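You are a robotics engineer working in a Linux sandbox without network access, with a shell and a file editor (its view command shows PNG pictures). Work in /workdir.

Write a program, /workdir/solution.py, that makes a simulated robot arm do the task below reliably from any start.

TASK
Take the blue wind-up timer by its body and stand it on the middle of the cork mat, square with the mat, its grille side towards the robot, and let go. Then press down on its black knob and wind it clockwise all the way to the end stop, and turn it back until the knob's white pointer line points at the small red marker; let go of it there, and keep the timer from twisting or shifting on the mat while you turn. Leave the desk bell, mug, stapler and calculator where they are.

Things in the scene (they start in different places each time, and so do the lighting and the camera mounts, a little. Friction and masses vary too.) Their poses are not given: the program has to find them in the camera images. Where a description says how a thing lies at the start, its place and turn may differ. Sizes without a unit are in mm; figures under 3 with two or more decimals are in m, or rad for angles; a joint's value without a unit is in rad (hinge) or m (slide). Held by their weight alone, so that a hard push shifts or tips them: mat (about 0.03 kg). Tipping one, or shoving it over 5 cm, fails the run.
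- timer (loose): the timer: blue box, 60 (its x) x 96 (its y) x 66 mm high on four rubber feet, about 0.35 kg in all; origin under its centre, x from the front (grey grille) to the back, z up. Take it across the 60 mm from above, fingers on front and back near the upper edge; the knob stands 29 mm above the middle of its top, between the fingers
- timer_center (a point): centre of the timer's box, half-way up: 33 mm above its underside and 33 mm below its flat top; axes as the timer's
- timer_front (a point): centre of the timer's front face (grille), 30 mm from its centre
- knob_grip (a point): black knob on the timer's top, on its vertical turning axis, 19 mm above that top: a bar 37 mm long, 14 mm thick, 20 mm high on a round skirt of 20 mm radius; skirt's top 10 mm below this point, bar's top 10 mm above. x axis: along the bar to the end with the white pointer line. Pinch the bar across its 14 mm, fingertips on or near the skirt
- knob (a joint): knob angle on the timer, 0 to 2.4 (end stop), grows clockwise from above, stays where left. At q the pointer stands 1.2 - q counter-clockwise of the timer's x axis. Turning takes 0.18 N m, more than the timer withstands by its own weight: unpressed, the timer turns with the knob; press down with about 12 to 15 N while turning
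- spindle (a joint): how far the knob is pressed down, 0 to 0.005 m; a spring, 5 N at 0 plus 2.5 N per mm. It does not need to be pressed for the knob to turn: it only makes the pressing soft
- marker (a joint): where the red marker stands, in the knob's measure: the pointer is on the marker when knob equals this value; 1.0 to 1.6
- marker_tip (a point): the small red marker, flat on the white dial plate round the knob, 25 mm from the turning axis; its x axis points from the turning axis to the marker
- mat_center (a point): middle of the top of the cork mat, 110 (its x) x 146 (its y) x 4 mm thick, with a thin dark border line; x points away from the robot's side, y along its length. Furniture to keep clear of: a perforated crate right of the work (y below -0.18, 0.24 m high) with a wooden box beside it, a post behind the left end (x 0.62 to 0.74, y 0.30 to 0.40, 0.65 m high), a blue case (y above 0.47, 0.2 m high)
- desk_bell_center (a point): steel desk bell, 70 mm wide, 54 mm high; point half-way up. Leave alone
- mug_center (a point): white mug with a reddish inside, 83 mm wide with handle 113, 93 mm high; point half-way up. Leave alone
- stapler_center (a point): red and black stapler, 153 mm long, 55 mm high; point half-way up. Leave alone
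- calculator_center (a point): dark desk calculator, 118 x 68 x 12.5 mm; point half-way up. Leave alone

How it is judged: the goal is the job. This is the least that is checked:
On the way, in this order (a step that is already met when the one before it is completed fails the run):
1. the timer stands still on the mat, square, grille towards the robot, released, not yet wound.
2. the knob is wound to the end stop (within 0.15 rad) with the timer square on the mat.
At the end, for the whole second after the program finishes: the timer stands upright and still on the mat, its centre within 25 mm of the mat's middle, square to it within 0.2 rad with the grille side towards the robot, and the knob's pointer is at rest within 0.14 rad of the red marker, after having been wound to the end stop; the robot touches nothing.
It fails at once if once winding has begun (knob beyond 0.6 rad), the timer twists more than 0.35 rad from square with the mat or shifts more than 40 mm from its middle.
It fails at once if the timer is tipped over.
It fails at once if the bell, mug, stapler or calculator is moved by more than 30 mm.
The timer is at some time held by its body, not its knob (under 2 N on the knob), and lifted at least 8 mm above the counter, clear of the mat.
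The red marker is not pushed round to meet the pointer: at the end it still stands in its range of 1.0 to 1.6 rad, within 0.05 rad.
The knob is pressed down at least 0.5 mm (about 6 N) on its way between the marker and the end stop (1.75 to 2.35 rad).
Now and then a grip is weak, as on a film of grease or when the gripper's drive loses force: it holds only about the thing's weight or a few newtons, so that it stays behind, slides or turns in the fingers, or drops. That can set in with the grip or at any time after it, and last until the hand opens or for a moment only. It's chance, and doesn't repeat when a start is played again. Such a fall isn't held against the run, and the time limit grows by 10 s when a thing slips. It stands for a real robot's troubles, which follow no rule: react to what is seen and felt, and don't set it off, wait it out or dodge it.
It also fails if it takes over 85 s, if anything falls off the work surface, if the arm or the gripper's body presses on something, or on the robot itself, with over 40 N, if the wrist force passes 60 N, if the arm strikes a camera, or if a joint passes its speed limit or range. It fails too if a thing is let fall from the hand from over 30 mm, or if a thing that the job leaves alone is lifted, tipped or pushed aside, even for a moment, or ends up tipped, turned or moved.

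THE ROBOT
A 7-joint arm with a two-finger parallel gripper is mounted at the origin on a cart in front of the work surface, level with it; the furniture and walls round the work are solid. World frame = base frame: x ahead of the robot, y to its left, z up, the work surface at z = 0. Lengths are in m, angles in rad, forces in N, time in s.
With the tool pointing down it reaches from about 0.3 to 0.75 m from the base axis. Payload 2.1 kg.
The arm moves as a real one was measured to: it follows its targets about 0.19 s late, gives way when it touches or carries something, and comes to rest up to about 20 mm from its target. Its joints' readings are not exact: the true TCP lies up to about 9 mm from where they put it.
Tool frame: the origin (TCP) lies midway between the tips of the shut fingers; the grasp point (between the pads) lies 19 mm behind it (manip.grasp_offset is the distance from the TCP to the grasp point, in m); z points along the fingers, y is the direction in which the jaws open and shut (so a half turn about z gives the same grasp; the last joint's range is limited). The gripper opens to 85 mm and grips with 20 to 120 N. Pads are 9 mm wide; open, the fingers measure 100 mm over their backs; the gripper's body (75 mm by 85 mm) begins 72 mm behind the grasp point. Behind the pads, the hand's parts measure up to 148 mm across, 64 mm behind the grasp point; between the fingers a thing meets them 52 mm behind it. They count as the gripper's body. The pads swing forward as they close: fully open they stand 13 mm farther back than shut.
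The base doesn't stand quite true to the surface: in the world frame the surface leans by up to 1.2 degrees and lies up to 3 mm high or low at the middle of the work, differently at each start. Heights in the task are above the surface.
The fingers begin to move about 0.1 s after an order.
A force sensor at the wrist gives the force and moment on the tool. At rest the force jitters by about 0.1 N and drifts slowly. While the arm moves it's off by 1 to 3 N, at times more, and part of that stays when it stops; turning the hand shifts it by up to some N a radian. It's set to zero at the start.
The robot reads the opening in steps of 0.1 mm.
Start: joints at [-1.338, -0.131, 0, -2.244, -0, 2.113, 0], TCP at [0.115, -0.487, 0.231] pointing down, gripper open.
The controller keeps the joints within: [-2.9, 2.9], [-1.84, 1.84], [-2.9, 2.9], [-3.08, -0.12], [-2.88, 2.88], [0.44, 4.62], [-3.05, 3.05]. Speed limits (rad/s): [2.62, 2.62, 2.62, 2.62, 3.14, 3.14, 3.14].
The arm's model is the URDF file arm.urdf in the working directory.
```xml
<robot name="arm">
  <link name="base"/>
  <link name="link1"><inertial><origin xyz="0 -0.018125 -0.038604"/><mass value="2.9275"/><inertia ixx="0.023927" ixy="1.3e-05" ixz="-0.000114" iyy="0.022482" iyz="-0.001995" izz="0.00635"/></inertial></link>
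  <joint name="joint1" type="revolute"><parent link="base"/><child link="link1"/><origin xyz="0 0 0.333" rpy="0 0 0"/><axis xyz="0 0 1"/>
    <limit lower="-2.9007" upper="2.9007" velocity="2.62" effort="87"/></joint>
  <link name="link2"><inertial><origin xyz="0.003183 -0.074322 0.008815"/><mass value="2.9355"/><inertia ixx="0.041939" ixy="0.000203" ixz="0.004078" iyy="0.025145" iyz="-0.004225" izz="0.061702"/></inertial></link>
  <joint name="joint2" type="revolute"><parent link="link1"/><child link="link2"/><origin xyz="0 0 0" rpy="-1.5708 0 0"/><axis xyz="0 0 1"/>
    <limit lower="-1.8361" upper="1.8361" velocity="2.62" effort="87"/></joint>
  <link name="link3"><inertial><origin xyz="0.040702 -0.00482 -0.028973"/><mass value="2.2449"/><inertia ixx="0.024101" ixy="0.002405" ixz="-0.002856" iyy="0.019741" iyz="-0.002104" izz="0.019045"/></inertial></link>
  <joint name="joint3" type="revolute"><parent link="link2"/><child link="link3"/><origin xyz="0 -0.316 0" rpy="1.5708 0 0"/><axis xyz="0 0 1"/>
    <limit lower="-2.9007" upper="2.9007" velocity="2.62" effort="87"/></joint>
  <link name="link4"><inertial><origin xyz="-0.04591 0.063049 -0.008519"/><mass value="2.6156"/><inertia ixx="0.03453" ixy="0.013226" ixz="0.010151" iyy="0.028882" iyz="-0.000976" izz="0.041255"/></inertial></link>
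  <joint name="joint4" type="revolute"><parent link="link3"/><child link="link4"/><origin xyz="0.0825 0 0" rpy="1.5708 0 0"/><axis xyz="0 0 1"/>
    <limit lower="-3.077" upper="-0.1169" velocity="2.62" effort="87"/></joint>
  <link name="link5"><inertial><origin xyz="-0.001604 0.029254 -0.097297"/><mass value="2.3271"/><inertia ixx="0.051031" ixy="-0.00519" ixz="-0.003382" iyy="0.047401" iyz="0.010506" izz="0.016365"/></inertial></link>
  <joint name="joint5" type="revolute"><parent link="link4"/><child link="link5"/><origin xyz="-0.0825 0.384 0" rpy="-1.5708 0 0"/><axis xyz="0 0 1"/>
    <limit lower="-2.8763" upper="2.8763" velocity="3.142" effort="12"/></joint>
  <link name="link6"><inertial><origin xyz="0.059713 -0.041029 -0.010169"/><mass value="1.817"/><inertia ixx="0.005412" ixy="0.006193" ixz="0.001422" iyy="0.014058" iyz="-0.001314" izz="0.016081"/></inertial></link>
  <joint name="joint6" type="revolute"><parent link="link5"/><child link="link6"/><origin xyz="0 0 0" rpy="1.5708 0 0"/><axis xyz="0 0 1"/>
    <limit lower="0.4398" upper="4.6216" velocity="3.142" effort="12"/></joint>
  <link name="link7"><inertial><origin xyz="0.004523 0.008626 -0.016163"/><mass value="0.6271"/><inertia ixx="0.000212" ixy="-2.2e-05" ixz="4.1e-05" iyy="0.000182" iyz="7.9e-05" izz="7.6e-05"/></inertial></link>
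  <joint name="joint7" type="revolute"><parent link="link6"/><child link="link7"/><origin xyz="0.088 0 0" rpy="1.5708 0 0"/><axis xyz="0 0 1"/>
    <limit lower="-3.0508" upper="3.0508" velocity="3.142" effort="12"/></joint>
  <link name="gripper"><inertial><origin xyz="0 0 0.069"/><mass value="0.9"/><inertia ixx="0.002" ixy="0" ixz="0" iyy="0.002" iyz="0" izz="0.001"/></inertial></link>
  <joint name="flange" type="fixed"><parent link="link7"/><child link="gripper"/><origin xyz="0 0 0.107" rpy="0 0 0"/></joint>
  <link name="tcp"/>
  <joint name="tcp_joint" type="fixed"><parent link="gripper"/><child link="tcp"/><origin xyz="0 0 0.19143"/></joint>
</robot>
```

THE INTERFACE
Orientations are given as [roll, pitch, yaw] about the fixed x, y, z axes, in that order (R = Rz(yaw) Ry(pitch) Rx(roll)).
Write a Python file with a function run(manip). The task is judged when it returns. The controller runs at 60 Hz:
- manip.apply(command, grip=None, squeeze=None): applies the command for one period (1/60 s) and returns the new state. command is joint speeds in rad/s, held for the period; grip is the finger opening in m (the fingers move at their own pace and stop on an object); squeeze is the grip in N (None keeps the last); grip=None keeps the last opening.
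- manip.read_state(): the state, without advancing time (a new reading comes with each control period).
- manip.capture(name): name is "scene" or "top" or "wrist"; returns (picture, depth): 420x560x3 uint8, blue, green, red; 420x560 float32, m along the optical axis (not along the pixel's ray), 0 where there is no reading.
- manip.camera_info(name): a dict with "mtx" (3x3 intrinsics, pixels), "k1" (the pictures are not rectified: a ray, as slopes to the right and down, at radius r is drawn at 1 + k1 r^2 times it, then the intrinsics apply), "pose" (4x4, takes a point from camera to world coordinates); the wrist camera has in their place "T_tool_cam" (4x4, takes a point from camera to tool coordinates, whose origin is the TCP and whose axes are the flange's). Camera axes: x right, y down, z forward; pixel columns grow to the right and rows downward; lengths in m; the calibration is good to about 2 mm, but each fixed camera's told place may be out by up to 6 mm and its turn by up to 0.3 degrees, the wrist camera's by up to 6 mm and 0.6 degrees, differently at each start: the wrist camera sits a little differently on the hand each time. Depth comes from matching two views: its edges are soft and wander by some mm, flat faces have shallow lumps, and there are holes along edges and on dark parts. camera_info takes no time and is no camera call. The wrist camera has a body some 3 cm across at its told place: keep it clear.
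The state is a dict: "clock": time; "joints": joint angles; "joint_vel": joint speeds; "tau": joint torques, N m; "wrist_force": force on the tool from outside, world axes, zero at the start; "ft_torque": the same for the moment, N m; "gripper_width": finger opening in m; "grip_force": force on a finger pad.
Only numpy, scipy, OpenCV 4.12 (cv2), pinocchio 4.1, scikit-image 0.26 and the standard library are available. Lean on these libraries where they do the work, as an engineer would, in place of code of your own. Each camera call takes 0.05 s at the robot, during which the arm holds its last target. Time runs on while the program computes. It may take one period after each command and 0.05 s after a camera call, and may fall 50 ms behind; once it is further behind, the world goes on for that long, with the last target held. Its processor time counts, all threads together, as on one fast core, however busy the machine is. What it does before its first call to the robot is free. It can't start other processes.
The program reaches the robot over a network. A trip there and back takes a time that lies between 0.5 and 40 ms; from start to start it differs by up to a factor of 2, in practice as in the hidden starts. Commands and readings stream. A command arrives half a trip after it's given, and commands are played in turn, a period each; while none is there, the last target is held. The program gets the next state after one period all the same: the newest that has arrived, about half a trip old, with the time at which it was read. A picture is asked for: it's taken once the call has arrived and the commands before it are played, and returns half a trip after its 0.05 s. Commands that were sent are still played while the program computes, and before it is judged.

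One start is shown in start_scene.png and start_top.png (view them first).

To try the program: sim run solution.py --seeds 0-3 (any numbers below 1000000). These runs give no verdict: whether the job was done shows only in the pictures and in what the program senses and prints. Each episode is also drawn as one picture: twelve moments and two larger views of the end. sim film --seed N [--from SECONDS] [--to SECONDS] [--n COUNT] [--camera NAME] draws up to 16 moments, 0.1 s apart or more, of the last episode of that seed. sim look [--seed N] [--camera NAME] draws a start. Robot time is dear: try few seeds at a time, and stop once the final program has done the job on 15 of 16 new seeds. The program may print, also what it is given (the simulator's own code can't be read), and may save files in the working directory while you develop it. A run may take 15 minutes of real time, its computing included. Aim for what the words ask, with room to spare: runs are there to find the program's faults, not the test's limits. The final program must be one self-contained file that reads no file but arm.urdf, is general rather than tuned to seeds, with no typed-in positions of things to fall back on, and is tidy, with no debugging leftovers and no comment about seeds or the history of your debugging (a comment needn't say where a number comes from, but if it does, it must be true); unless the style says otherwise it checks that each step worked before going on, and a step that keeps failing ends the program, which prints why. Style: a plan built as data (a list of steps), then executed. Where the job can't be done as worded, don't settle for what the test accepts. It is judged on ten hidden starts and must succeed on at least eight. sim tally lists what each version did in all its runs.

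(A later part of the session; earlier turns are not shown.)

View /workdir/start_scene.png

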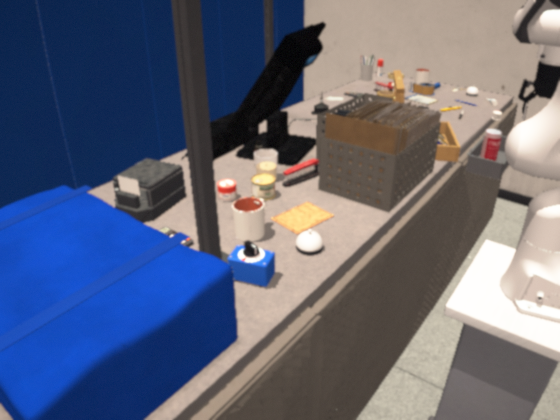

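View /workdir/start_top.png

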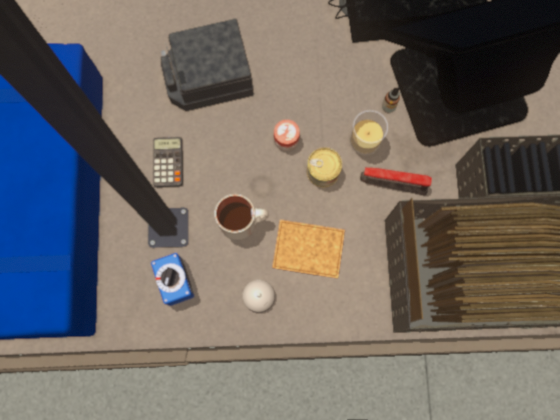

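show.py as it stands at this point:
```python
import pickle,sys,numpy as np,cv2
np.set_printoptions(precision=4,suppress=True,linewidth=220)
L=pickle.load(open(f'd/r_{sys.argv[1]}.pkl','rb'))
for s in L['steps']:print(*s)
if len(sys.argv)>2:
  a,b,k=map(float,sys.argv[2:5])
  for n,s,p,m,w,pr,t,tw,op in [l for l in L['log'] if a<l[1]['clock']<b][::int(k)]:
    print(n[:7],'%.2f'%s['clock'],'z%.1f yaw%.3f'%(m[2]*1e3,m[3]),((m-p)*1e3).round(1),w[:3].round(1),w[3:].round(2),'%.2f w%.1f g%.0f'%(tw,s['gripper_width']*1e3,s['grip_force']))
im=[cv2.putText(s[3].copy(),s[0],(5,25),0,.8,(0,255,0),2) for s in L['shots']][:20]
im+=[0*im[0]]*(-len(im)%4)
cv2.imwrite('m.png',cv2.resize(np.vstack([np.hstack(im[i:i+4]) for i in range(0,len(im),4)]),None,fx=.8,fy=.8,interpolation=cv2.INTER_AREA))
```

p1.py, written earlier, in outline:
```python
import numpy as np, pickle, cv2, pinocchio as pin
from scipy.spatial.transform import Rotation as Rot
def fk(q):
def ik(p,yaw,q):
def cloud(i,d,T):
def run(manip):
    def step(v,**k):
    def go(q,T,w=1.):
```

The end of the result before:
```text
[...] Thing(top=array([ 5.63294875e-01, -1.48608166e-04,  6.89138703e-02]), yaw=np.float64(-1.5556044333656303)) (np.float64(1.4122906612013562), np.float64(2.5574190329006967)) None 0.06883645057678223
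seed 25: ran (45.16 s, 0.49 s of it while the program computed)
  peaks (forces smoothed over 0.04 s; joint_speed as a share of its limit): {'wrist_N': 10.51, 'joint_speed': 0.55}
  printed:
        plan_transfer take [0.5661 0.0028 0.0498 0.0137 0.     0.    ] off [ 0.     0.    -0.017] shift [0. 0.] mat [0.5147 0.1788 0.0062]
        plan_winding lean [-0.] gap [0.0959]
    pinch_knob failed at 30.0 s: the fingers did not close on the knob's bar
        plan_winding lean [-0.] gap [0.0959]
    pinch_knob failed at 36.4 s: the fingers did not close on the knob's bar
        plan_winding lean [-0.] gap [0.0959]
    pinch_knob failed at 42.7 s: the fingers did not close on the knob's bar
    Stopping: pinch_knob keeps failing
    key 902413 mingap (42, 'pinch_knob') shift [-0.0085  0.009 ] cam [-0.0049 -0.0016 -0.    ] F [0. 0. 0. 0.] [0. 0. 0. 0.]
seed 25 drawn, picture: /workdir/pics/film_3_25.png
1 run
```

```bash
cd /workdir; python3 show.py 902413 10 31 12
```

View /workdir/m.png

```text
survey 0.0 [ 0.5575  0.0118  0.066  -1.5378] [0.5045 0.1845 0.004  0.2031] None None 0.085344
swing_in 2.2 [ 0.5575  0.0118  0.066  -1.5378] [0.5045 0.1845 0.004  0.2031] None None 0.085008
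calibrate 7.0 [0.5661 0.0028 0.0668 1.5845] [0.5045 0.1845 0.004  0.2031] None 1.3737222446631676 0.085008
locate_mat 9.5 [0.5661 0.0028 0.0668 1.5845] [0.5147 0.1788 0.0062 0.185 ] None 1.3737222446631676 0.085008
take_timer 14.8 [0.5661 0.0028 0.0668 1.5845] [0.5147 0.1788 0.0062 0.185 ] None 1.3737222446631676 0.05712
lift_timer 15.7 [0.5666 0.0026 0.0929 1.5849] [0.5147 0.1788 0.0062 0.185 ] None 1.3737222446631676 0.05712
carry_timer 17.4 [0.5119 0.1805 0.0907 0.1925] [0.5147 0.1788 0.0062 0.185 ] None 1.3737222446631676 0.05712
set_down_timer 21.9 [0.5149 0.1786 0.0728 0.185 ] [0.5147 0.1788 0.0062 0.185 ] None 1.3737222446631676 0.076048
check_placing 24.7 [0.5147 0.1774 0.0721 0.1827] [0.515  0.1792 0.0058 0.1882] 0.21937596313515395 1.3674823189703724 0.076048
pinch_knob 30.0 [0.5147 0.1774 0.0721 0.1827] [0.515  0.1792 0.0058 0.1882] 0.21937596313515395 1.3674823189703724 0.01064
pinch_knob 36.4 [0.5154 0.1772 0.0724 0.1852] [0.5159 0.179  0.0063 0.1897] 0.21171323044218293 1.3674823189703724 0.01064
pinch_knob 42.7 [0.5163 0.1767 0.0725 0.1901] [0.5173 0.1785 0.0062 0.1952] 0.22070830888831572 1.3674823189703724 0.01064
take_ti 10.01 z187.2 yaw1.846 [-3.  15.3  2.9 97.   1.4  5.3] [-0.3  0.7  0.4] [-0.01  0.06  0.01] 0.01 w76.0 g0
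take_ti 10.21 z180.8 yaw1.626 [ -2.5  15.9   1.9 118.9   3.    5.7] [ 0.7  0.7 -0.6] [-0.03  0.04 -0.  ] -0.00 w76.0 g0
take_ti 10.41 z174.8 yaw1.353 [ -3.   15.7   2.4 131.3   2.7   3.1] [0.4 0.2 0. ] [-0.03  0.06  0.  ] 0.00 w76.0 g0
take_ti 10.61 z169.1 yaw1.052 [ -4.1  15.8   3.6 134.5   1.6   0.7] [-1.2 -0.7  0.1] [-0.02  0.06  0.  ] 0.00 w76.0 g0
take_ti 10.81 z163.7 yaw0.748 [ -4.8  14.2   5.  126.3  -0.5  -0.9] [-0.6  0.1  2.2] [-0.02  0.06 -0.  ] -0.00 w76.0 g0
take_ti 11.01 z156.3 yaw0.465 [ -5.5  10.9   3.5 107.   -1.8  -1.1] [-0.  -0.4  0.6] [-0.02  0.07 -0.  ] -0.00 w76.0 g0
take_ti 11.21 z150.1 yaw0.231 [-4.7  6.6  2.  77.  -1.6 -1.1] [ 0.4 -0.5  0.2] [-0.03  0.05 -0.01] -0.01 w76.0 g0
take_ti 11.41 z146.2 yaw0.070 [-2.4  0.5  0.7 35.8 -1.3 -2. ] [0.3 0.1 0.5] [-0.03  0.04 -0.01] -0.01 w76.0 g0
take_ti 11.61 z144.2 yaw0.008 [ 0.  -4.4 -0.8 -5.5 -0.8  0.4] [ 0.1 -0.7  0.6] [-0.04  0.03 -0.01] -0.01 w76.0 g0
take_ti 11.81 z144.3 yaw0.016 [ 0.4  0.9 -0.7  2.1 -1.3  3.1] [-0.1  0.2  0.8] [ 0.03  0.04 -0.01] -0.01 w76.0 g0
take_ti 12.01 z144.4 yaw0.017 [ 0.6  2.5 -0.6  3.4 -1.5  1.5] [-0.3  0.3  0.1] [ 0.06  0.04 -0.01] -0.01 w76.0 g0
take_ti 12.21 z144.4 yaw0.015 [ 0.7 -0.4 -0.6  1.  -1.5  0.8] [-0.1  0.3  0.2] [ 0.01  0.05 -0.  ] -0.00 w76.0 g0
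take_ti 12.41 z144.5 yaw0.014 [ 0.8 -0.7 -0.5  0.2 -1.7  0.6] [-0.3 -0.   0.1] [ 0.01  0.05 -0.  ] -0.00 w76.0 g0
take_ti 12.61 z144.8 yaw0.014 [ 0.8  0.7  1.2  0.7 -2.3  0.3] [-0.2  0.   0.4] [ 0.03  0.05 -0.  ] -0.00 w76.0 g0
take_ti 12.81 z143.3 yaw0.014 [ 0.3  0.2 12.1  0.1 -0.6  0.2] [0.2 0.  1.1] [ 0.02  0.04 -0.01] -0.01 w76.0 g0
take_ti 13.01 z126.7 yaw0.013 [-0.5 -0.5 16.4 -0.4 -0.6  0.2] [-0.6 -0.1  0.6] [ 0.02  0.05 -0.01] -0.01 w76.0 g0
take_ti 13.21 z98.7 yaw0.014 [-0.9 -0.2 12.3  0.   1.8  0.1] [-0.2  0.7  0.3] [ 0.02  0.05 -0.01] -0.01 w76.0 g0
take_ti 13.41 z72.3 yaw0.014 [-0.5 -0.1  7.3  0.2  3.5 -0. ] [-0.5  0.   0.8] [ 0.02  0.03 -0.01] -0.01 w76.0 g0
take_ti 13.61 z53.1 yaw0.014 [ 0.  -0.2  1.4  0.2  3.8 -0.1] [-0.7 -0.1  0.3] [ 0.03  0.04 -0.01] -0.01 w76.0 g0
take_ti 13.81 z45.3 yaw0.014 [ 0.3 -0.1 -4.5  0.1  3.5 -0.1] [-0.3  0.1 -0.2] [ 0.02  0.04 -0.01] -0.01 w76.0 g0
take_ti 14.01 z48.7 yaw0.014 [ 2.   0.1 -1.1  0.2 -2.4  0. ] [-0.5  0.1  0.1] [ 0.02  0.04 -0.01] -0.01 w76.0 g0
take_ti 14.21 z52.3 yaw0.014 [ 2.2  0.1  2.5  0.1 -6.4  0.1] [-0.3  0.3  0.1] [ 0.02  0.04 -0.01] -0.01 w76.0 g0
take_ti 14.41 z50.8 yaw0.014 [-0.4 -0.1  1.  -0.  -1.7 -0. ] [-0.2  0.2  0.7] [ 0.02  0.05 -0.  ] -0.00 w76.0 g0
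take_ti 14.61 z50.4 yaw0.014 [-0.8 -0.1  0.7 -0.  -0.8  0. ] [-0.4  0.1  0.5] [ 0.02  0.04 -0.01] -0.01 w67.5 g0
take_ti 14.81 z51.4 yaw0.014 [-0.8  0.1  1.6  0.1  1.7 -1.1] [-1.7  0.6  2.4] [0.11 0.41 0.  ] 0.00 w57.1 g78
lift_ti 15.01 z51.5 yaw0.014 [-0.8  0.1 -2.6  0.1  1.6 -0.9] [-3.4  0.5  5.2] [0.09 0.93 0.01] 0.01 w57.1 g78
lift_ti 15.21 z52.2 yaw0.013 [ -1.2  -0.1 -12.9  -0.3   2.9  -0.9] [-0.1  0.3 -2.9] [ 0.03  0.02 -0.  ] -0.00 w57.1 g77
lift_ti 15.41 z62.2 yaw0.013 [ -1.6  -0.6 -11.2  -1.1   5.9  -1.2] [-0.6 -0.2 -2.8] [0.03 0.04 0.  ] 0.00 w57.1 g77
lift_ti 15.61 z75.7 yaw0.013 [-0.  -0.4  1.9 -0.6 -0.6 -1.2] [-0.1 -0.5 -2.2] [ 0.02  0.04 -0.  ] -0.00 w57.1 g77
carry_t 15.87 z75.8 yaw0.013 [ 0.6 -3.3  2.  25.1  0.5 -1. ] [-0.4  0.  -2.6] [ 0.01  0.03 -0.01] -0.01 w57.1 g77
carry_t 16.07 z72.5 yaw-0.062 [  1.7 -13.6  -1.6  69.5   7.    0.6] [-0.5 -1.  -2.5] [-0.11  0.03 -0.01] -0.01 w57.1 g77
carry_t 16.27 z70.5 yaw-0.227 [  3.9 -14.6  -4.   97.6   7.6  -1.1] [ 0.1 -0.6 -2.2] [-0.03 -0.   -0.01] -0.01 w57.1 g77
carry_t 16.47 z71.7 yaw-0.448 [  4.2 -12.8  -3.3 113.1   6.1  -3.1] [-0.4  0.2 -3. ] [ 0.04 -0.01 -0.01] -0.01 w57.1 g77
carry_t 16.67 z73.5 yaw-0.698 [  3.5 -12.7  -2.  114.1   3.8  -4.8] [ 0.1  1.  -2.6] [ 0.03 -0.01 -0.01] -0.01 w57.1 g77
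carry_t 16.87 z74.5 yaw-0.946 [  2.2 -11.1  -1.5 102.4   1.5  -6. ] [-0.8  0.6 -2.1] [ 0.05 -0.02 -0.  ] -0.00 w57.1 g77
carry_t 17.07 z74.9 yaw-1.163 [ 0.6 -7.2 -1.5 78.3 -0.5 -6.3] [-0.2  0.7 -2.5] [ 0.07 -0.01 -0.01] -0.01 w57.1 g77
carry_t 17.27 z75.1 yaw-1.320 [-1.4 -2.  -1.5 40.8 -1.8 -5.7] [-0.3  1.  -2.8] [ 0.1  -0.02 -0.01] -0.01 w57.1 g77
set_dow 17.47 z75.2 yaw-1.391 [-3.2  2.6 -1.5 -4.8 -2.4 -5.3] [-1.1  1.2 -3.1] [ 0.12 -0.01 -0.01] -0.01 w57.1 g77
set_dow 17.67 z75.5 yaw-1.397 [ -0.9  -0.6  -1.2 -10.8  -1.7  -1.7] [-0.6  0.2 -2.7] [ 0.04 -0.04 -0.01] -0.01 w57.1 g77
set_dow 17.87 z76.3 yaw-1.391 [ 0.8 -3.1 -0.4 -4.4  0.1  0.5] [-0.1 -0.5 -2.5] [-0.03 -0.04 -0.  ] -0.00 w57.1 g77
set_dow 18.13 z77.3 yaw-1.383 [-0.3  1.3  3.6  3.7  2.6  1.9] [-0.4  0.4 -2.4] [ 0.05 -0.01 -0.01] -0.01 w57.1 g77
set_dow 18.33 z74.3 yaw-1.384 [-0.2 -0.2  7.6  3.6  1.2  0.6] [-0.1  0.2 -1.9] [ 0.02 -0.03 -0.  ] -0.00 w57.1 g77
set_dow 18.53 z64.0 yaw-1.385 [-0.1 -1.5  0.4  1.9  0.4 -0.7] [-0.3  0.1 -2.8] [ 0.   -0.04  0.  ] 0.00 w57.1 g77
set_dow 18.73 z59.5 yaw-1.386 [-0.9 -0.3 -4.1  1.3 -0.1 -3. ] [-0.3 -0.1 -3.3] [ 0.01 -0.   -0.  ] -0.00 w57.1 g77
set_dow 18.93 z62.6 yaw-1.386 [ 1.   1.1 -1.   1.1  0.9  3.2] [-0.   0.3 -2.9] [ 0.04 -0.03  0.  ] 0.00 w57.1 g77
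set_dow 19.13 z64.8 yaw-1.387 [1.8 0.2 1.2 0.1 0.8 5. ] [-0.5 -0.1 -2.2] [ 0.01 -0.03  0.  ] 0.00 w57.1 g77
set_dow 19.33 z64.4 yaw-1.387 [ 0.8 -0.2  1.7  0.   0.3  1.8] [-0.1 -0.2 -0. ] [ 0.01  0.01 -0.  ] -0.00 w57.1 g77
set_dow 19.53 z63.2 yaw-1.387 [-0.6  0.1  2.7  0.2 -0.1 -0.9] [-0.2 -0.  -0.3] [0.02 0.   0.  ] 0.00 w57.1 g77
set_dow 19.73 z60.2 yaw-1.387 [-1.2 -0.4  1.9 -0.  -0.7 -3.8] [ 0.1  0.3 -0.2] [ 0.    0.01 -0.01] -0.01 w57.1 g77
set_dow 19.93 z57.2 yaw-1.388 [-0.4 -0.5  1.1 -0.3 -0.4 -1.9] [-0.8  0.1  2.3] [-0.08  0.25 -0.  ] -0.00 w57.1 g78
set_dow 20.13 z57.2 yaw-1.387 [-0.  -0.3  3.3 -0.  -0.2 -0.3] [-0.5 -0.4  1.6] [-0.08  0.19  0.  ] 0.00 w57.1 g78
set_dow 20.33 z57.1 yaw-1.387 [ 0.2 -0.1  5.4  0.  -0.   0.9] [-1.1 -0.7  4.8] [-0.19  0.48 -0.  ] -0.00 w57.1 g78
set_dow 20.53 z57.1 yaw-1.387 [ 0.2 -0.1  3.1  0.   0.   1. ] [-2.  -1.   7.4] [-0.29  0.73  0.  ] 0.00 w57.1 g78
set_dow 20.73 z57.1 yaw-1.387 [ 0.2 -0.1  0.2  0.   0.   1.1] [-1.7 -1.   6.1] [-0.28  0.65  0.  ] 0.00 w57.1 g78
set_dow 20.93 z57.0 yaw-1.387 [ 0.1 -0.1 -0.1  0.   0.   0.8] [-1.1 -0.9  3.9] [-0.17  0.36  0.  ] 0.00 w60.7 g0
set_dow 21.13 z56.8 yaw-1.387 [-0.2  0.4 -3.3  0.2  0.3  0.6] [0.1 0.1 2.9] [ 0.01  0.01 -0.  ] -0.00 w76.0 g0
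set_dow 21.33 z60.7 yaw-1.387 [  1.5   1.  -19.2   0.1   0.9   4.8] [-0.  -0.3  1.6] [ 0.01 -0.01  0.  ] 0.00 w76.0 g0
set_dow 21.53 z85.4 yaw-1.388 [  3.2   1.2 -22.9  -0.2   0.2   4.5] [0.7 0.3 1.2] [ 0.01 -0.   -0.  ] -0.00 w76.0 g0
set_dow 21.73 z121.9 yaw-1.387 [  3.3   1.1 -12.   -0.2  -0.    8.1] [0.4 0.4 2.8] [ 0.01 -0.    0.  ] 0.00 w76.0 g0
set_dow 21.93 z147.3 yaw-1.387 [ 1.7  0.4  2.3 -0.1 -0.1 11.3] [-0.3  0.2  3.3] [0.   0.02 0.  ] 0.00 w76.0 g0
check_p 22.13 z150.0 yaw-1.373 [ -2.4  -0.6   4.6 -58.   -0.8   8. ] [0.1 0.2 2.5] [ 0.    0.   -0.01] -0.01 w76.0 g0
check_p 22.33 z142.3 yaw-1.233 [  -7.3   -1.    -4.1 -110.1   -0.8   -3.1] [-0.4 -0.1  2.2] [ 0.01  0.04 -0.  ] -0.00 w76.0 g0
check_p 22.53 z142.8 yaw-0.989 [  -5.1   -0.7   -4.9 -141.9   -0.2    1.8] [-0.1  1.   1.7] [ 0.03  0.01 -0.  ] -0.00 w76.0 g0
check_p 22.73 z147.1 yaw-0.678 [  -4.6   -0.9   -2.2 -156.8   -1.3    3.9] [-0.4 -0.3  3.2] [ 0.02  0.03 -0.  ] -0.00 w76.0 g0
check_p 22.93 z149.7 yaw-0.338 [  -4.7   -0.7   -1.4 -155.8   -2.8    4.3] [ 0.3 -0.8  2.4] [ 0.02  0.05 -0.  ] -0.00 w76.0 g0
check_p 23.13 z151.0 yaw-0.005 [  -3.9   -0.4   -1.7 -139.5   -3.4    4. ] [0.7 0.2 1.7] [ 0.02  0.08 -0.  ] -0.00 w76.0 g0
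check_p 23.33 z152.2 yaw0.285 [  -2.3   -0.1   -1.8 -108.    -3.4    3.8] [0.6 0.3 1.7] [-0.    0.07  0.  ] 0.00 w76.0 g0
check_p 23.53 z153.3 yaw0.498 [ -0.4   0.4  -1.5 -60.7  -3.1   3.6] [0.3 0.  3.4] [-0.01  0.07 -0.01] -0.01 w76.0 g0
check_p 23.73 z154.0 yaw0.598 [ 1.6  0.8 -1.  -2.1 -2.2  3.9] [0.2 0.6 2.7] [-0.    0.08 -0.  ] -0.00 w76.0 g0
check_p 23.93 z153.7 yaw0.600 [ 1.8 -0.3 -1.3 -0.4  0.2 -0.2] [0.1 0.4 2.5] [-0.03  0.09 -0.  ] -0.00 w76.0 g0
check_p 24.13 z153.7 yaw0.597 [ 1.5  0.7 -1.3 -3.1  0.5 -0.7] [ 0.1 -0.1  2.5] [-0.    0.09  0.  ] 0.00 w76.0 g0
check_p 24.33 z154.5 yaw0.596 [ 1.6  0.9 -0.5 -3.5 -0.7 -0.9] [-0.  -0.2  2.5] [ 0.    0.09 -0.01] -0.01 w76.0 g0
check_p 24.53 z155.2 yaw0.598 [ 1.8  0.3  0.2 -2.1 -1.6 -0.7] [ 0.3 -0.1  2.4] [ 0.    0.09 -0.01] -0.01 w76.0 g0
pinch_k 24.80 z154.8 yaw0.599 [ 1.3  0.4 -0.  -6.4 -0.  -0.2] [0.3 0.1 2.2] [-0.01  0.1  -0.01] -0.01 w76.0 g0
pinch_k 25.00 z153.3 yaw0.645 [ 10.3   3.    2.4 -68.7   5.2   1.2] [1.  0.2 3. ] [0.01 0.01 0.01] 0.01 w57.6 g0
pinch_k 25.20 z147.0 yaw0.808 [ 13.7   4.3   2.5 -89.4   8.2   4.7] [1.3 0.3 2. ] [-0.    0.06  0.  ] 0.00 w28.0 g0
pinch_k 25.40 z140.4 yaw1.004 [  9.    3.2   2.2 -71.2   7.6   7.8] [-0.6  0.2  2.7] [-0.03  0.1   0.  ] 0.00 w27.0 g0
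pinch_k 25.60 z136.4 yaw1.147 [ -1.5  -0.4   1.4 -16.2   7.    7.5] [-0.4  0.4  2.2] [-0.05  0.15 -0.  ] -0.00 w27.0 g0
pinch_k 25.80 z136.6 yaw1.171 [-5.7 -1.9  1.6  7.4  3.1  4. ] [-0.  -0.1  2.4] [-0.05  0.14  0.  ] 0.00 w27.0 g0
pinch_k 26.00 z136.7 yaw1.166 [-1.9 -1.3  1.7  3.1 -1.   0.4] [0.4 0.1 2.7] [-0.04  0.1   0.  ] 0.00 w27.0 g0
pinch_k 26.20 z134.7 yaw1.165 [-0.2 -0.4 -0.3  1.3  0.7  1.5] [0.1 0.  2.8] [-0.04  0.09 -0.  ] -0.00 w27.0 g0
pinch_k 26.40 z134.1 yaw1.165 [-0.1  0.4 -0.9  1.3  1.   1.6] [-0.   0.3  2.9] [-0.04  0.09  0.  ] 0.00 w27.0 g0
pinch_k 26.60 z134.1 yaw1.164 [ 0.2  0.  -0.9  0.1  0.7  0.9] [-0.1  0.2  2.7] [-0.04  0.09 -0.  ] -0.00 w27.0 g0
pinch_k 26.80 z134.2 yaw1.163 [ 0.4 -0.1  5.5 -0.5  0.4  0.4] [ 0.  -0.   2.7] [-0.04  0.09  0.  ] 0.00 w27.0 g0
pinch_k 27.00 z127.1 yaw1.163 [ 1.1  0.5 13.3 -0.1 -2.6 -2.8] [ 0.6 -0.2  3.6] [-0.04  0.1   0.01] 0.01 w27.0 g0
pinch_k 27.20 z106.6 yaw1.163 [ 0.4  0.3  5.4 -0.3 -0.8 -0.3] [ 0.9 -0.2  2.8] [-0.04  0.11  0.  ] 0.00 w27.0 g0
pinch_k 27.40 z93.0 yaw1.163 [ 0.2  0.1 -6.1 -0.6  2.4  3.3] [0.3 0.1 1.8] [-0.04  0.08  0.01] 0.01 w27.0 g0
pinch_k 27.60 z96.9 yaw1.163 [ 1.8  0.7 -2.2 -0.3 -2.3 -2.2] [-0.4 -0.   2.1] [-0.04  0.1   0.  ] 0.00 w27.0 g0
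pinch_k 27.80 z102.3 yaw1.163 [ 1.9  0.9  3.1 -0.  -4.  -4.5] [-0.  -0.2  2.7] [-0.03  0.11 -0.01] -0.01 w27.0 g0
pinch_k 28.00 z101.1 yaw1.163 [ 0.1 -0.   2.  -0.4 -1.  -1.6] [ 0.4 -0.   2.8] [-0.04  0.11  0.  ] 0.00 w27.0 g0
pinch_k 28.20 z99.3 yaw1.163 [-1.  -0.5  0.2 -0.5  1.6  1.1] [-0.2  0.5  2.6] [-0.05  0.09  0.  ] 0.00 w27.0 g0
pinch_k 28.40 z99.0 yaw1.163 [-1.2 -0.4 -0.1 -0.5  1.7  1.4] [-0.4  0.4  2.8] [-0.05  0.08  0.  ] 0.00 w27.0 g0
pinch_k 28.60 z99.1 yaw1.163 [-1.2 -0.4  0.5 -0.6  1.6  1.4] [ 0.  -0.1 -0. ] [-0.  0. -0.] -0.00 w27.0 g0
pinch_k 28.80 z98.5 yaw1.163 [-0.6 -0.3  2.2 -0.8  0.5  0.2] [ 0.3 -0.  -0.1] [ 0.    0.02 -0.  ] -0.00 w27.0 g0
pinch_k 29.00 z95.6 yaw1.163 [-0.2 -0.1  1.4 -0.8  0.3  0.1] [ 0.1 -0.2 -0.1] [ 0.01  0.01 -0.  ] -0.00 w27.0 g0
pinch_k 29.20 z92.6 yaw1.163 [ 0.1  0.   0.6 -0.8  0.4  0.2] [ 0.3 -0.4  1.8] [-0.04  0.16 -0.01] -0.01 w27.0 g2
pinch_k 29.40 z92.6 yaw1.163 [ 0.1  0.1  0.2 -0.7  0.4  0.1] [-0.8 -0.9  4.3] [-0.16  0.53 -0.  ] -0.00 w27.0 g2
pinch_k 29.60 z92.8 yaw1.163 [ 0.2  0.1 -0.8 -0.8  0.1 -0.1] [-0.6 -0.9  1.6] [-0.13  0.43  0.  ] 0.00 w27.0 g1
pinch_k 29.80 z93.3 yaw1.162 [ 0.7  0.1 -0.3 -1.1 -0.6 -0.9] [ 0.6 -0.9  1.5] [-0.1   0.02  0.  ] 0.00 w18.6 g0
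pinch_k 30.00 z93.8 yaw1.162 [ 0.9  0.3  0.2 -1.5 -1.4 -1.3] [ 0.7 -0.4 -1.6] [-0.05 -0.1  -0.  ] -0.00 w10.6 g70
pinch_k 30.20 z93.4 yaw1.162 [ 0.5  0.1 -0.2 -1.5 -0.8 -0.7] [ 0.7 -0.4 -0.7] [ 0.   -0.05 -0.  ] -0.00 w16.6 g0
pinch_k 30.40 z93.1 yaw1.162 [-0.   0.2 -3.8 -1.1 -0.2 -0.1] [ 0.6 -0.1 -0.3] [0.   0.02 0.  ] 0.00 w27.0 g0
pinch_k 30.60 z97.9 yaw1.162 [  0.2   0.2 -15.5  -1.1  -0.2  -0.2] [ 0.2 -0.4 -0.5] [ 0.01  0.03 -0.01] -0.01 w27.0 g0
pinch_k 30.80 z119.9 yaw1.162 [  1.1   0.2 -13.2  -1.3   0.3  -0.5] [ 0.7  0.3 -0.7] [ 0.01  0.01 -0.  ] -0.00 w27.0 g0
```

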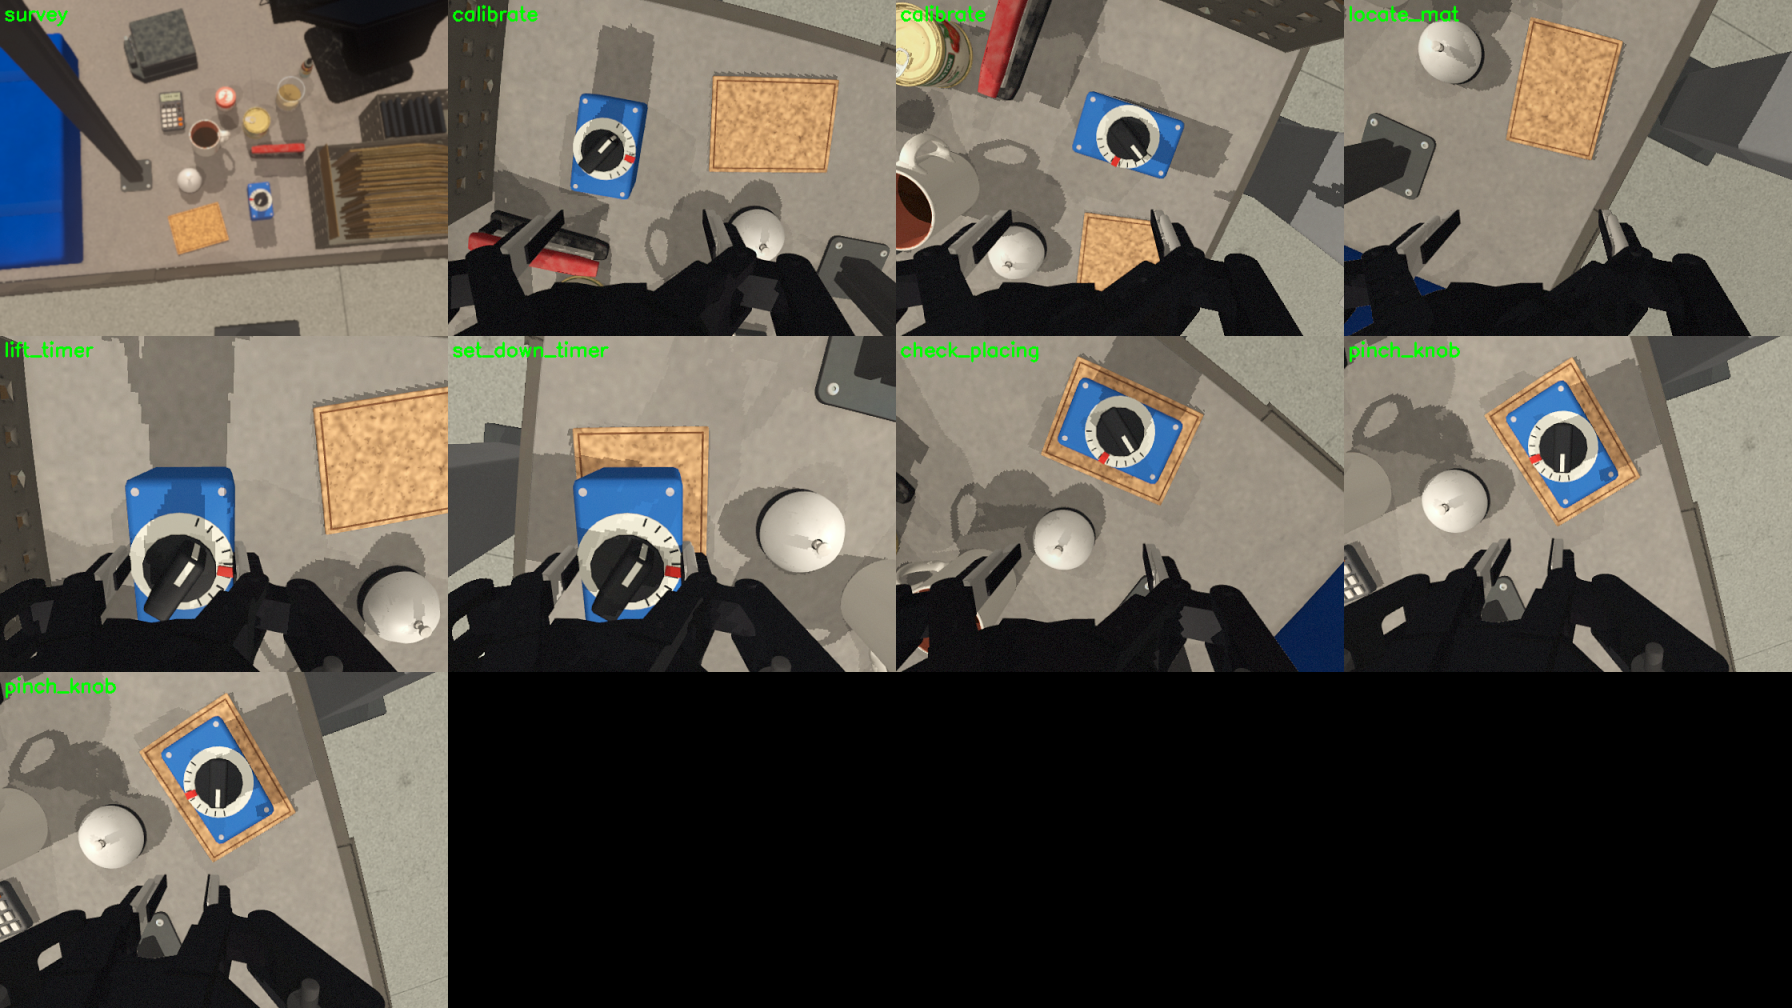

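```bash
cd /workdir; python3 show.py 902413 29.1 30.1 2 | tail -30; cat > a5.py <<'E'
from p1 import *
import sys
from scipy.signal import savgol_filter,lfilter
np.set_printoptions(precision=2,suppress=True,linewidth=220)
L=pickle.load(open(f'd/r_{sys.argv[1]}.pkl','rb'))['log']
T=np.array([l[6] for l in L]);Q=np.array([l[1]['joints'] for l in L]);V=np.array([l[1]['joint_vel'] for l in L])
Fo=np.array([l[1]['wrist_force'] for l in L]);i=np.linalg.norm(Fo,axis=1).argmax();print(L[i][1]['clock'],Fo[i-3:i+4])
Js=[pin.computeFrameJacobian(M,D,q,M.getFrameId('gripper'),pin.LOCAL_WORLD_ALIGNED).copy() for q in Q]
A_=savgol_filter(V,7,2,deriv=1,delta=1/60,axis=0);G=np.array([pin.computeGeneralizedGravity(M,D,q).copy() for q in Q])
Kq=np.array([40,30,50,25,35,25,10.]);Dq=np.array([4,6,5,5,3,2,1.])
for dl,a in((5,1),(6,1),(4,.5),(3,.3),(2,.22),(1,.18)):
  Tf=lfilter([a],[1,a-1],T-T[0],axis=0)+T[0]
  R=np.array([(np.diag(Kq)+J.T@np.diag([400]*3+[15]*3)@J)@(Tf[max(i-dl,0)]-Q[i])-(np.diag(Dq)+J.T@np.diag([37]*3+[2]*3)@J)@V[i]-pin.rnea(M,D,Q[i],V[i],A_[i])+G[i] for i,J in enumerate(Js)])
  r=[]
  for j in range(7):
    m=(abs(V[:,j])>.015)&np.array([l[8]>0 for l in L]);A=np.c_[np.sign(V[m,j]),V[m,j],A_[m,j],np.ones(m.sum())];x=np.linalg.lstsq(A,R[m,j],rcond=None)[0];r.append(np.r_[x,(A@x-R[m,j]).std()])
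  print(dl,a);print(np.array(r).T)
E
python3 a5.py 902413
```

```text
pinch_k 29.12 z93.5 yaw1.163 [-0.1 -0.   0.6 -0.7  0.6  0.4] [ 0.6 -0.2 -0.3] [ 0.    0.01 -0.01] -0.01 w27.0 g0
pinch_k 29.15 z93.0 yaw1.163 [-0.1  0.   0.5 -0.7  0.7  0.5] [ 0.6 -0.2 -0.3] [0.01 0.01 0.  ] 0.00 w27.0 g0
pinch_k 29.18 z92.6 yaw1.163 [ 0.   0.   0.4 -0.7  0.6  0.4] [ 0.4 -0.3  0.9] [-0.02  0.08 -0.  ] -0.00 w27.0 g2
pinch_k 29.22 z92.6 yaw1.163 [ 0.1  0.   0.8 -0.8  0.4  0.2] [-0.  -0.5  2.8] [-0.08  0.27 -0.  ] -0.00 w27.0 g2
pinch_k 29.25 z92.6 yaw1.163 [ 0.1  0.1  1.  -0.7  0.4  0.2] [-0.7 -0.6  4.4] [-0.13  0.48 -0.  ] -0.00 w27.0 g2
pinch_k 29.28 z92.6 yaw1.163 [ 0.1  0.1  0.9 -0.7  0.4  0.2] [-0.9 -0.7  4.4] [-0.16  0.55 -0.  ] -0.00 w27.0 g2
pinch_k 29.32 z92.6 yaw1.163 [ 0.1  0.1  0.8 -0.7  0.4  0.1] [-0.9 -1.   4.4] [-0.17  0.54  0.  ] 0.00 w27.0 g2
pinch_k 29.35 z92.6 yaw1.163 [ 0.1  0.1  0.6 -0.7  0.4  0.1] [-0.8 -1.   4.3] [-0.17  0.54 -0.  ] -0.00 w27.0 g2
pinch_k 29.38 z92.6 yaw1.163 [ 0.1  0.1  0.3 -0.7  0.4  0.1] [-0.8 -0.9  4.4] [-0.17  0.54  0.  ] 0.00 w27.0 g2
pinch_k 29.42 z92.6 yaw1.163 [ 0.1  0.1  0.1 -0.7  0.3  0.1] [-0.8 -0.9  4.1] [-0.17  0.53 -0.01] -0.01 w27.0 g2
pinch_k 29.45 z92.7 yaw1.163 [ 0.2  0.1 -0.  -0.7  0.2 -0. ] [-0.8 -0.9  3.4] [-0.16  0.52 -0.  ] -0.00 w27.0 g1
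pinch_k 29.48 z92.8 yaw1.163 [ 0.2  0.1 -0.3 -0.7  0.1 -0.1] [-0.7 -0.9  2.4] [-0.15  0.48  0.  ] 0.00 w27.0 g1
pinch_k 29.52 z92.8 yaw1.163 [ 0.2  0.1 -0.5 -0.7  0.2 -0.1] [-0.6 -0.8  1.7] [-0.14  0.44  0.01] 0.01 w27.0 g1
pinch_k 29.55 z92.8 yaw1.163 [ 0.2  0.1 -0.7 -0.7  0.2 -0.1] [-0.5 -0.8  1.6] [-0.14  0.43  0.01] 0.01 w27.0 g1
pinch_k 29.58 z92.8 yaw1.163 [ 0.2  0.1 -0.8 -0.7  0.1 -0.1] [-0.6 -0.9  1.6] [-0.13  0.43  0.  ] 0.00 w27.0 g1
pinch_k 29.62 z92.8 yaw1.163 [ 0.2  0.1 -0.8 -0.7  0.2 -0.1] [-0.7 -0.9  1.6] [-0.13  0.43  0.01] 0.01 w27.0 g1
pinch_k 29.65 z92.8 yaw1.163 [ 0.2  0.1 -0.8 -0.8  0.2 -0.1] [-0.6 -0.9  1.4] [-0.14  0.42  0.01] 0.01 w27.0 g1
pinch_k 29.68 z92.8 yaw1.163 [ 0.2  0.1 -0.8 -0.7  0.1 -0.1] [-0.5 -0.9  1.3] [-0.14  0.42  0.01] 0.01 w27.0 g1
pinch_k 29.72 z92.8 yaw1.163 [ 0.2  0.1 -0.8 -0.7  0.1 -0.1] [-0.5 -0.9  1.3] [-0.14  0.42  0.01] 0.01 w27.0 g1
pinch_k 29.75 z92.8 yaw1.163 [ 0.2  0.1 -0.8 -0.8  0.1 -0.1] [-0.4 -1.   1.7] [-0.15  0.34  0.  ] 0.00 w25.6 g2
pinch_k 29.78 z93.1 yaw1.162 [ 0.5  0.1 -0.5 -0.9 -0.3 -0.7] [ 0.3 -1.   1.7] [-0.13  0.11  0.  ] 0.00 w21.1 g0
pinch_k 29.82 z93.3 yaw1.162 [ 0.8  0.1 -0.3 -1.2 -0.7 -1.1] [ 0.9 -0.8  1.2] [-0.07 -0.06 -0.  ] -0.00 w16.1 g0
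pinch_k 29.85 z93.4 yaw1.162 [ 0.8  0.2 -0.1 -1.5 -1.  -0.9] [ 0.4 -0.7  1.6] [-0.02  0.12 -0.01] -0.01 w11.6 g47
pinch_k 29.88 z93.8 yaw1.162 [ 1.   0.2  0.2 -1.6 -1.4 -1.4] [-0.  -0.8  1.5] [-0.09  0.22 -0.  ] -0.00 w10.6 g69
pinch_k 29.92 z93.8 yaw1.162 [ 1.   0.2  0.2 -1.6 -1.5 -1.4] [ 0.3 -0.7  0. ] [-0.08  0.11  0.  ] 0.00 w10.6 g70
pinch_k 29.95 z93.8 yaw1.162 [ 0.9  0.3  0.2 -1.5 -1.4 -1.3] [ 0.6 -0.3 -2.1] [ 0.03 -0.05 -0.  ] -0.00 w10.6 g69
pinch_k 29.98 z93.8 yaw1.162 [ 0.9  0.3  0.2 -1.5 -1.4 -1.3] [ 0.6 -0.4 -1.8] [-0.01 -0.08 -0.01] -0.01 w10.6 g70
pinch_k 30.02 z93.7 yaw1.162 [ 0.9  0.3  0.2 -1.5 -1.3 -1.3] [ 0.7 -0.4 -1.5] [-0.06 -0.1  -0.01] -0.01 w10.6 g70
pinch_k 30.05 z93.7 yaw1.162 [ 0.8  0.2  0.1 -1.5 -1.3 -1.2] [ 0.8 -0.3 -1. ] [-0.04 -0.13 -0.01] -0.01 w10.6 g70
pinch_k 30.08 z93.7 yaw1.162 [ 0.8  0.2  0.1 -1.5 -1.3 -1.2] [ 0.8 -0.4 -0.5] [-0.   -0.15 -0.  ] -0.00 w10.6 g70
14.675 [[-0.4   0.23  0.38]
 [-0.91  1.74  3.17]
 [-1.01  2.25  3.02]
 [-9.67 -2.19 22.02]
 [ 0.19 -0.43 -0.25]
 [-0.56  0.12 -0.89]
 [-0.53  0.11 -1.31]]
5 1
[[ 0.74  1.24  0.74  0.96  0.69  0.83  0.46]
 [ 1.55  0.79  1.19  0.71  0.62  0.09  0.07]
 [ 0.34  0.35  0.29  0.18  0.09  0.07  0.05]
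 [-0.17 -0.94 -0.02  0.54  0.08 -0.07  0.  ]
 [ 0.07  0.18  0.09  0.14  0.06  0.1   0.02]]
6 1
[[ 0.81  1.18  0.74  0.85  0.6   0.84  0.44]
 [-0.9   0.14 -3.24  0.18  0.3  -0.19 -0.33]
 [-0.27  0.15  0.18  0.02  0.04  0.05  0.  ]
 [-0.18 -0.93 -0.14  0.52  0.09 -0.07  0.02]
 [ 0.24  0.25  0.29  0.15  0.12  0.1   0.07]]
4 0.5
[[ 0.74  1.23  0.73  0.95  0.69  0.83  0.46]
 [ 1.53  0.77  1.22  0.7   0.62  0.09  0.07]
 [ 0.37  0.36  0.32  0.19  0.09  0.07  0.06]
 [-0.16 -0.94 -0.02  0.55  0.08 -0.07  0.  ]
 [ 0.08  0.18  0.09  0.12  0.06  0.1   0.02]]
3 0.3
[[ 0.77  1.19  0.73  0.9   0.66  0.83  0.45]
 [ 0.67  0.5  -0.17  0.5   0.52 -0.   -0.07]
 [ 0.27  0.33  0.39  0.17  0.1   0.07  0.06]
 [-0.16 -0.93 -0.06  0.54  0.08 -0.07  0.01]
 [ 0.1   0.19  0.11  0.12  0.07  0.1   0.02]]
2 0.22
[[ 0.78  1.15  0.72  0.86  0.63  0.82  0.45]
 [ 0.09  0.29 -0.94  0.36  0.47 -0.06 -0.17]
 [ 0.3   0.34  0.54  0.19  0.12  0.08  0.08]
 [-0.16 -0.93 -0.08  0.54  0.09 -0.06  0.01]
 [ 0.17  0.22  0.17  0.14  0.08  0.11  0.04]]
1 0.18
[[ 0.78  1.13  0.7   0.85  0.62  0.82  0.45]
 [ 0.01  0.2  -0.77  0.33  0.49 -0.05 -0.18]
 [ 0.46  0.4   0.73  0.24  0.16  0.09  0.11]
 [-0.15 -0.93 -0.08  0.54  0.09 -0.06  0.01]
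 [ 0.2   0.26  0.2   0.16  0.08  0.11  0.05]]
```

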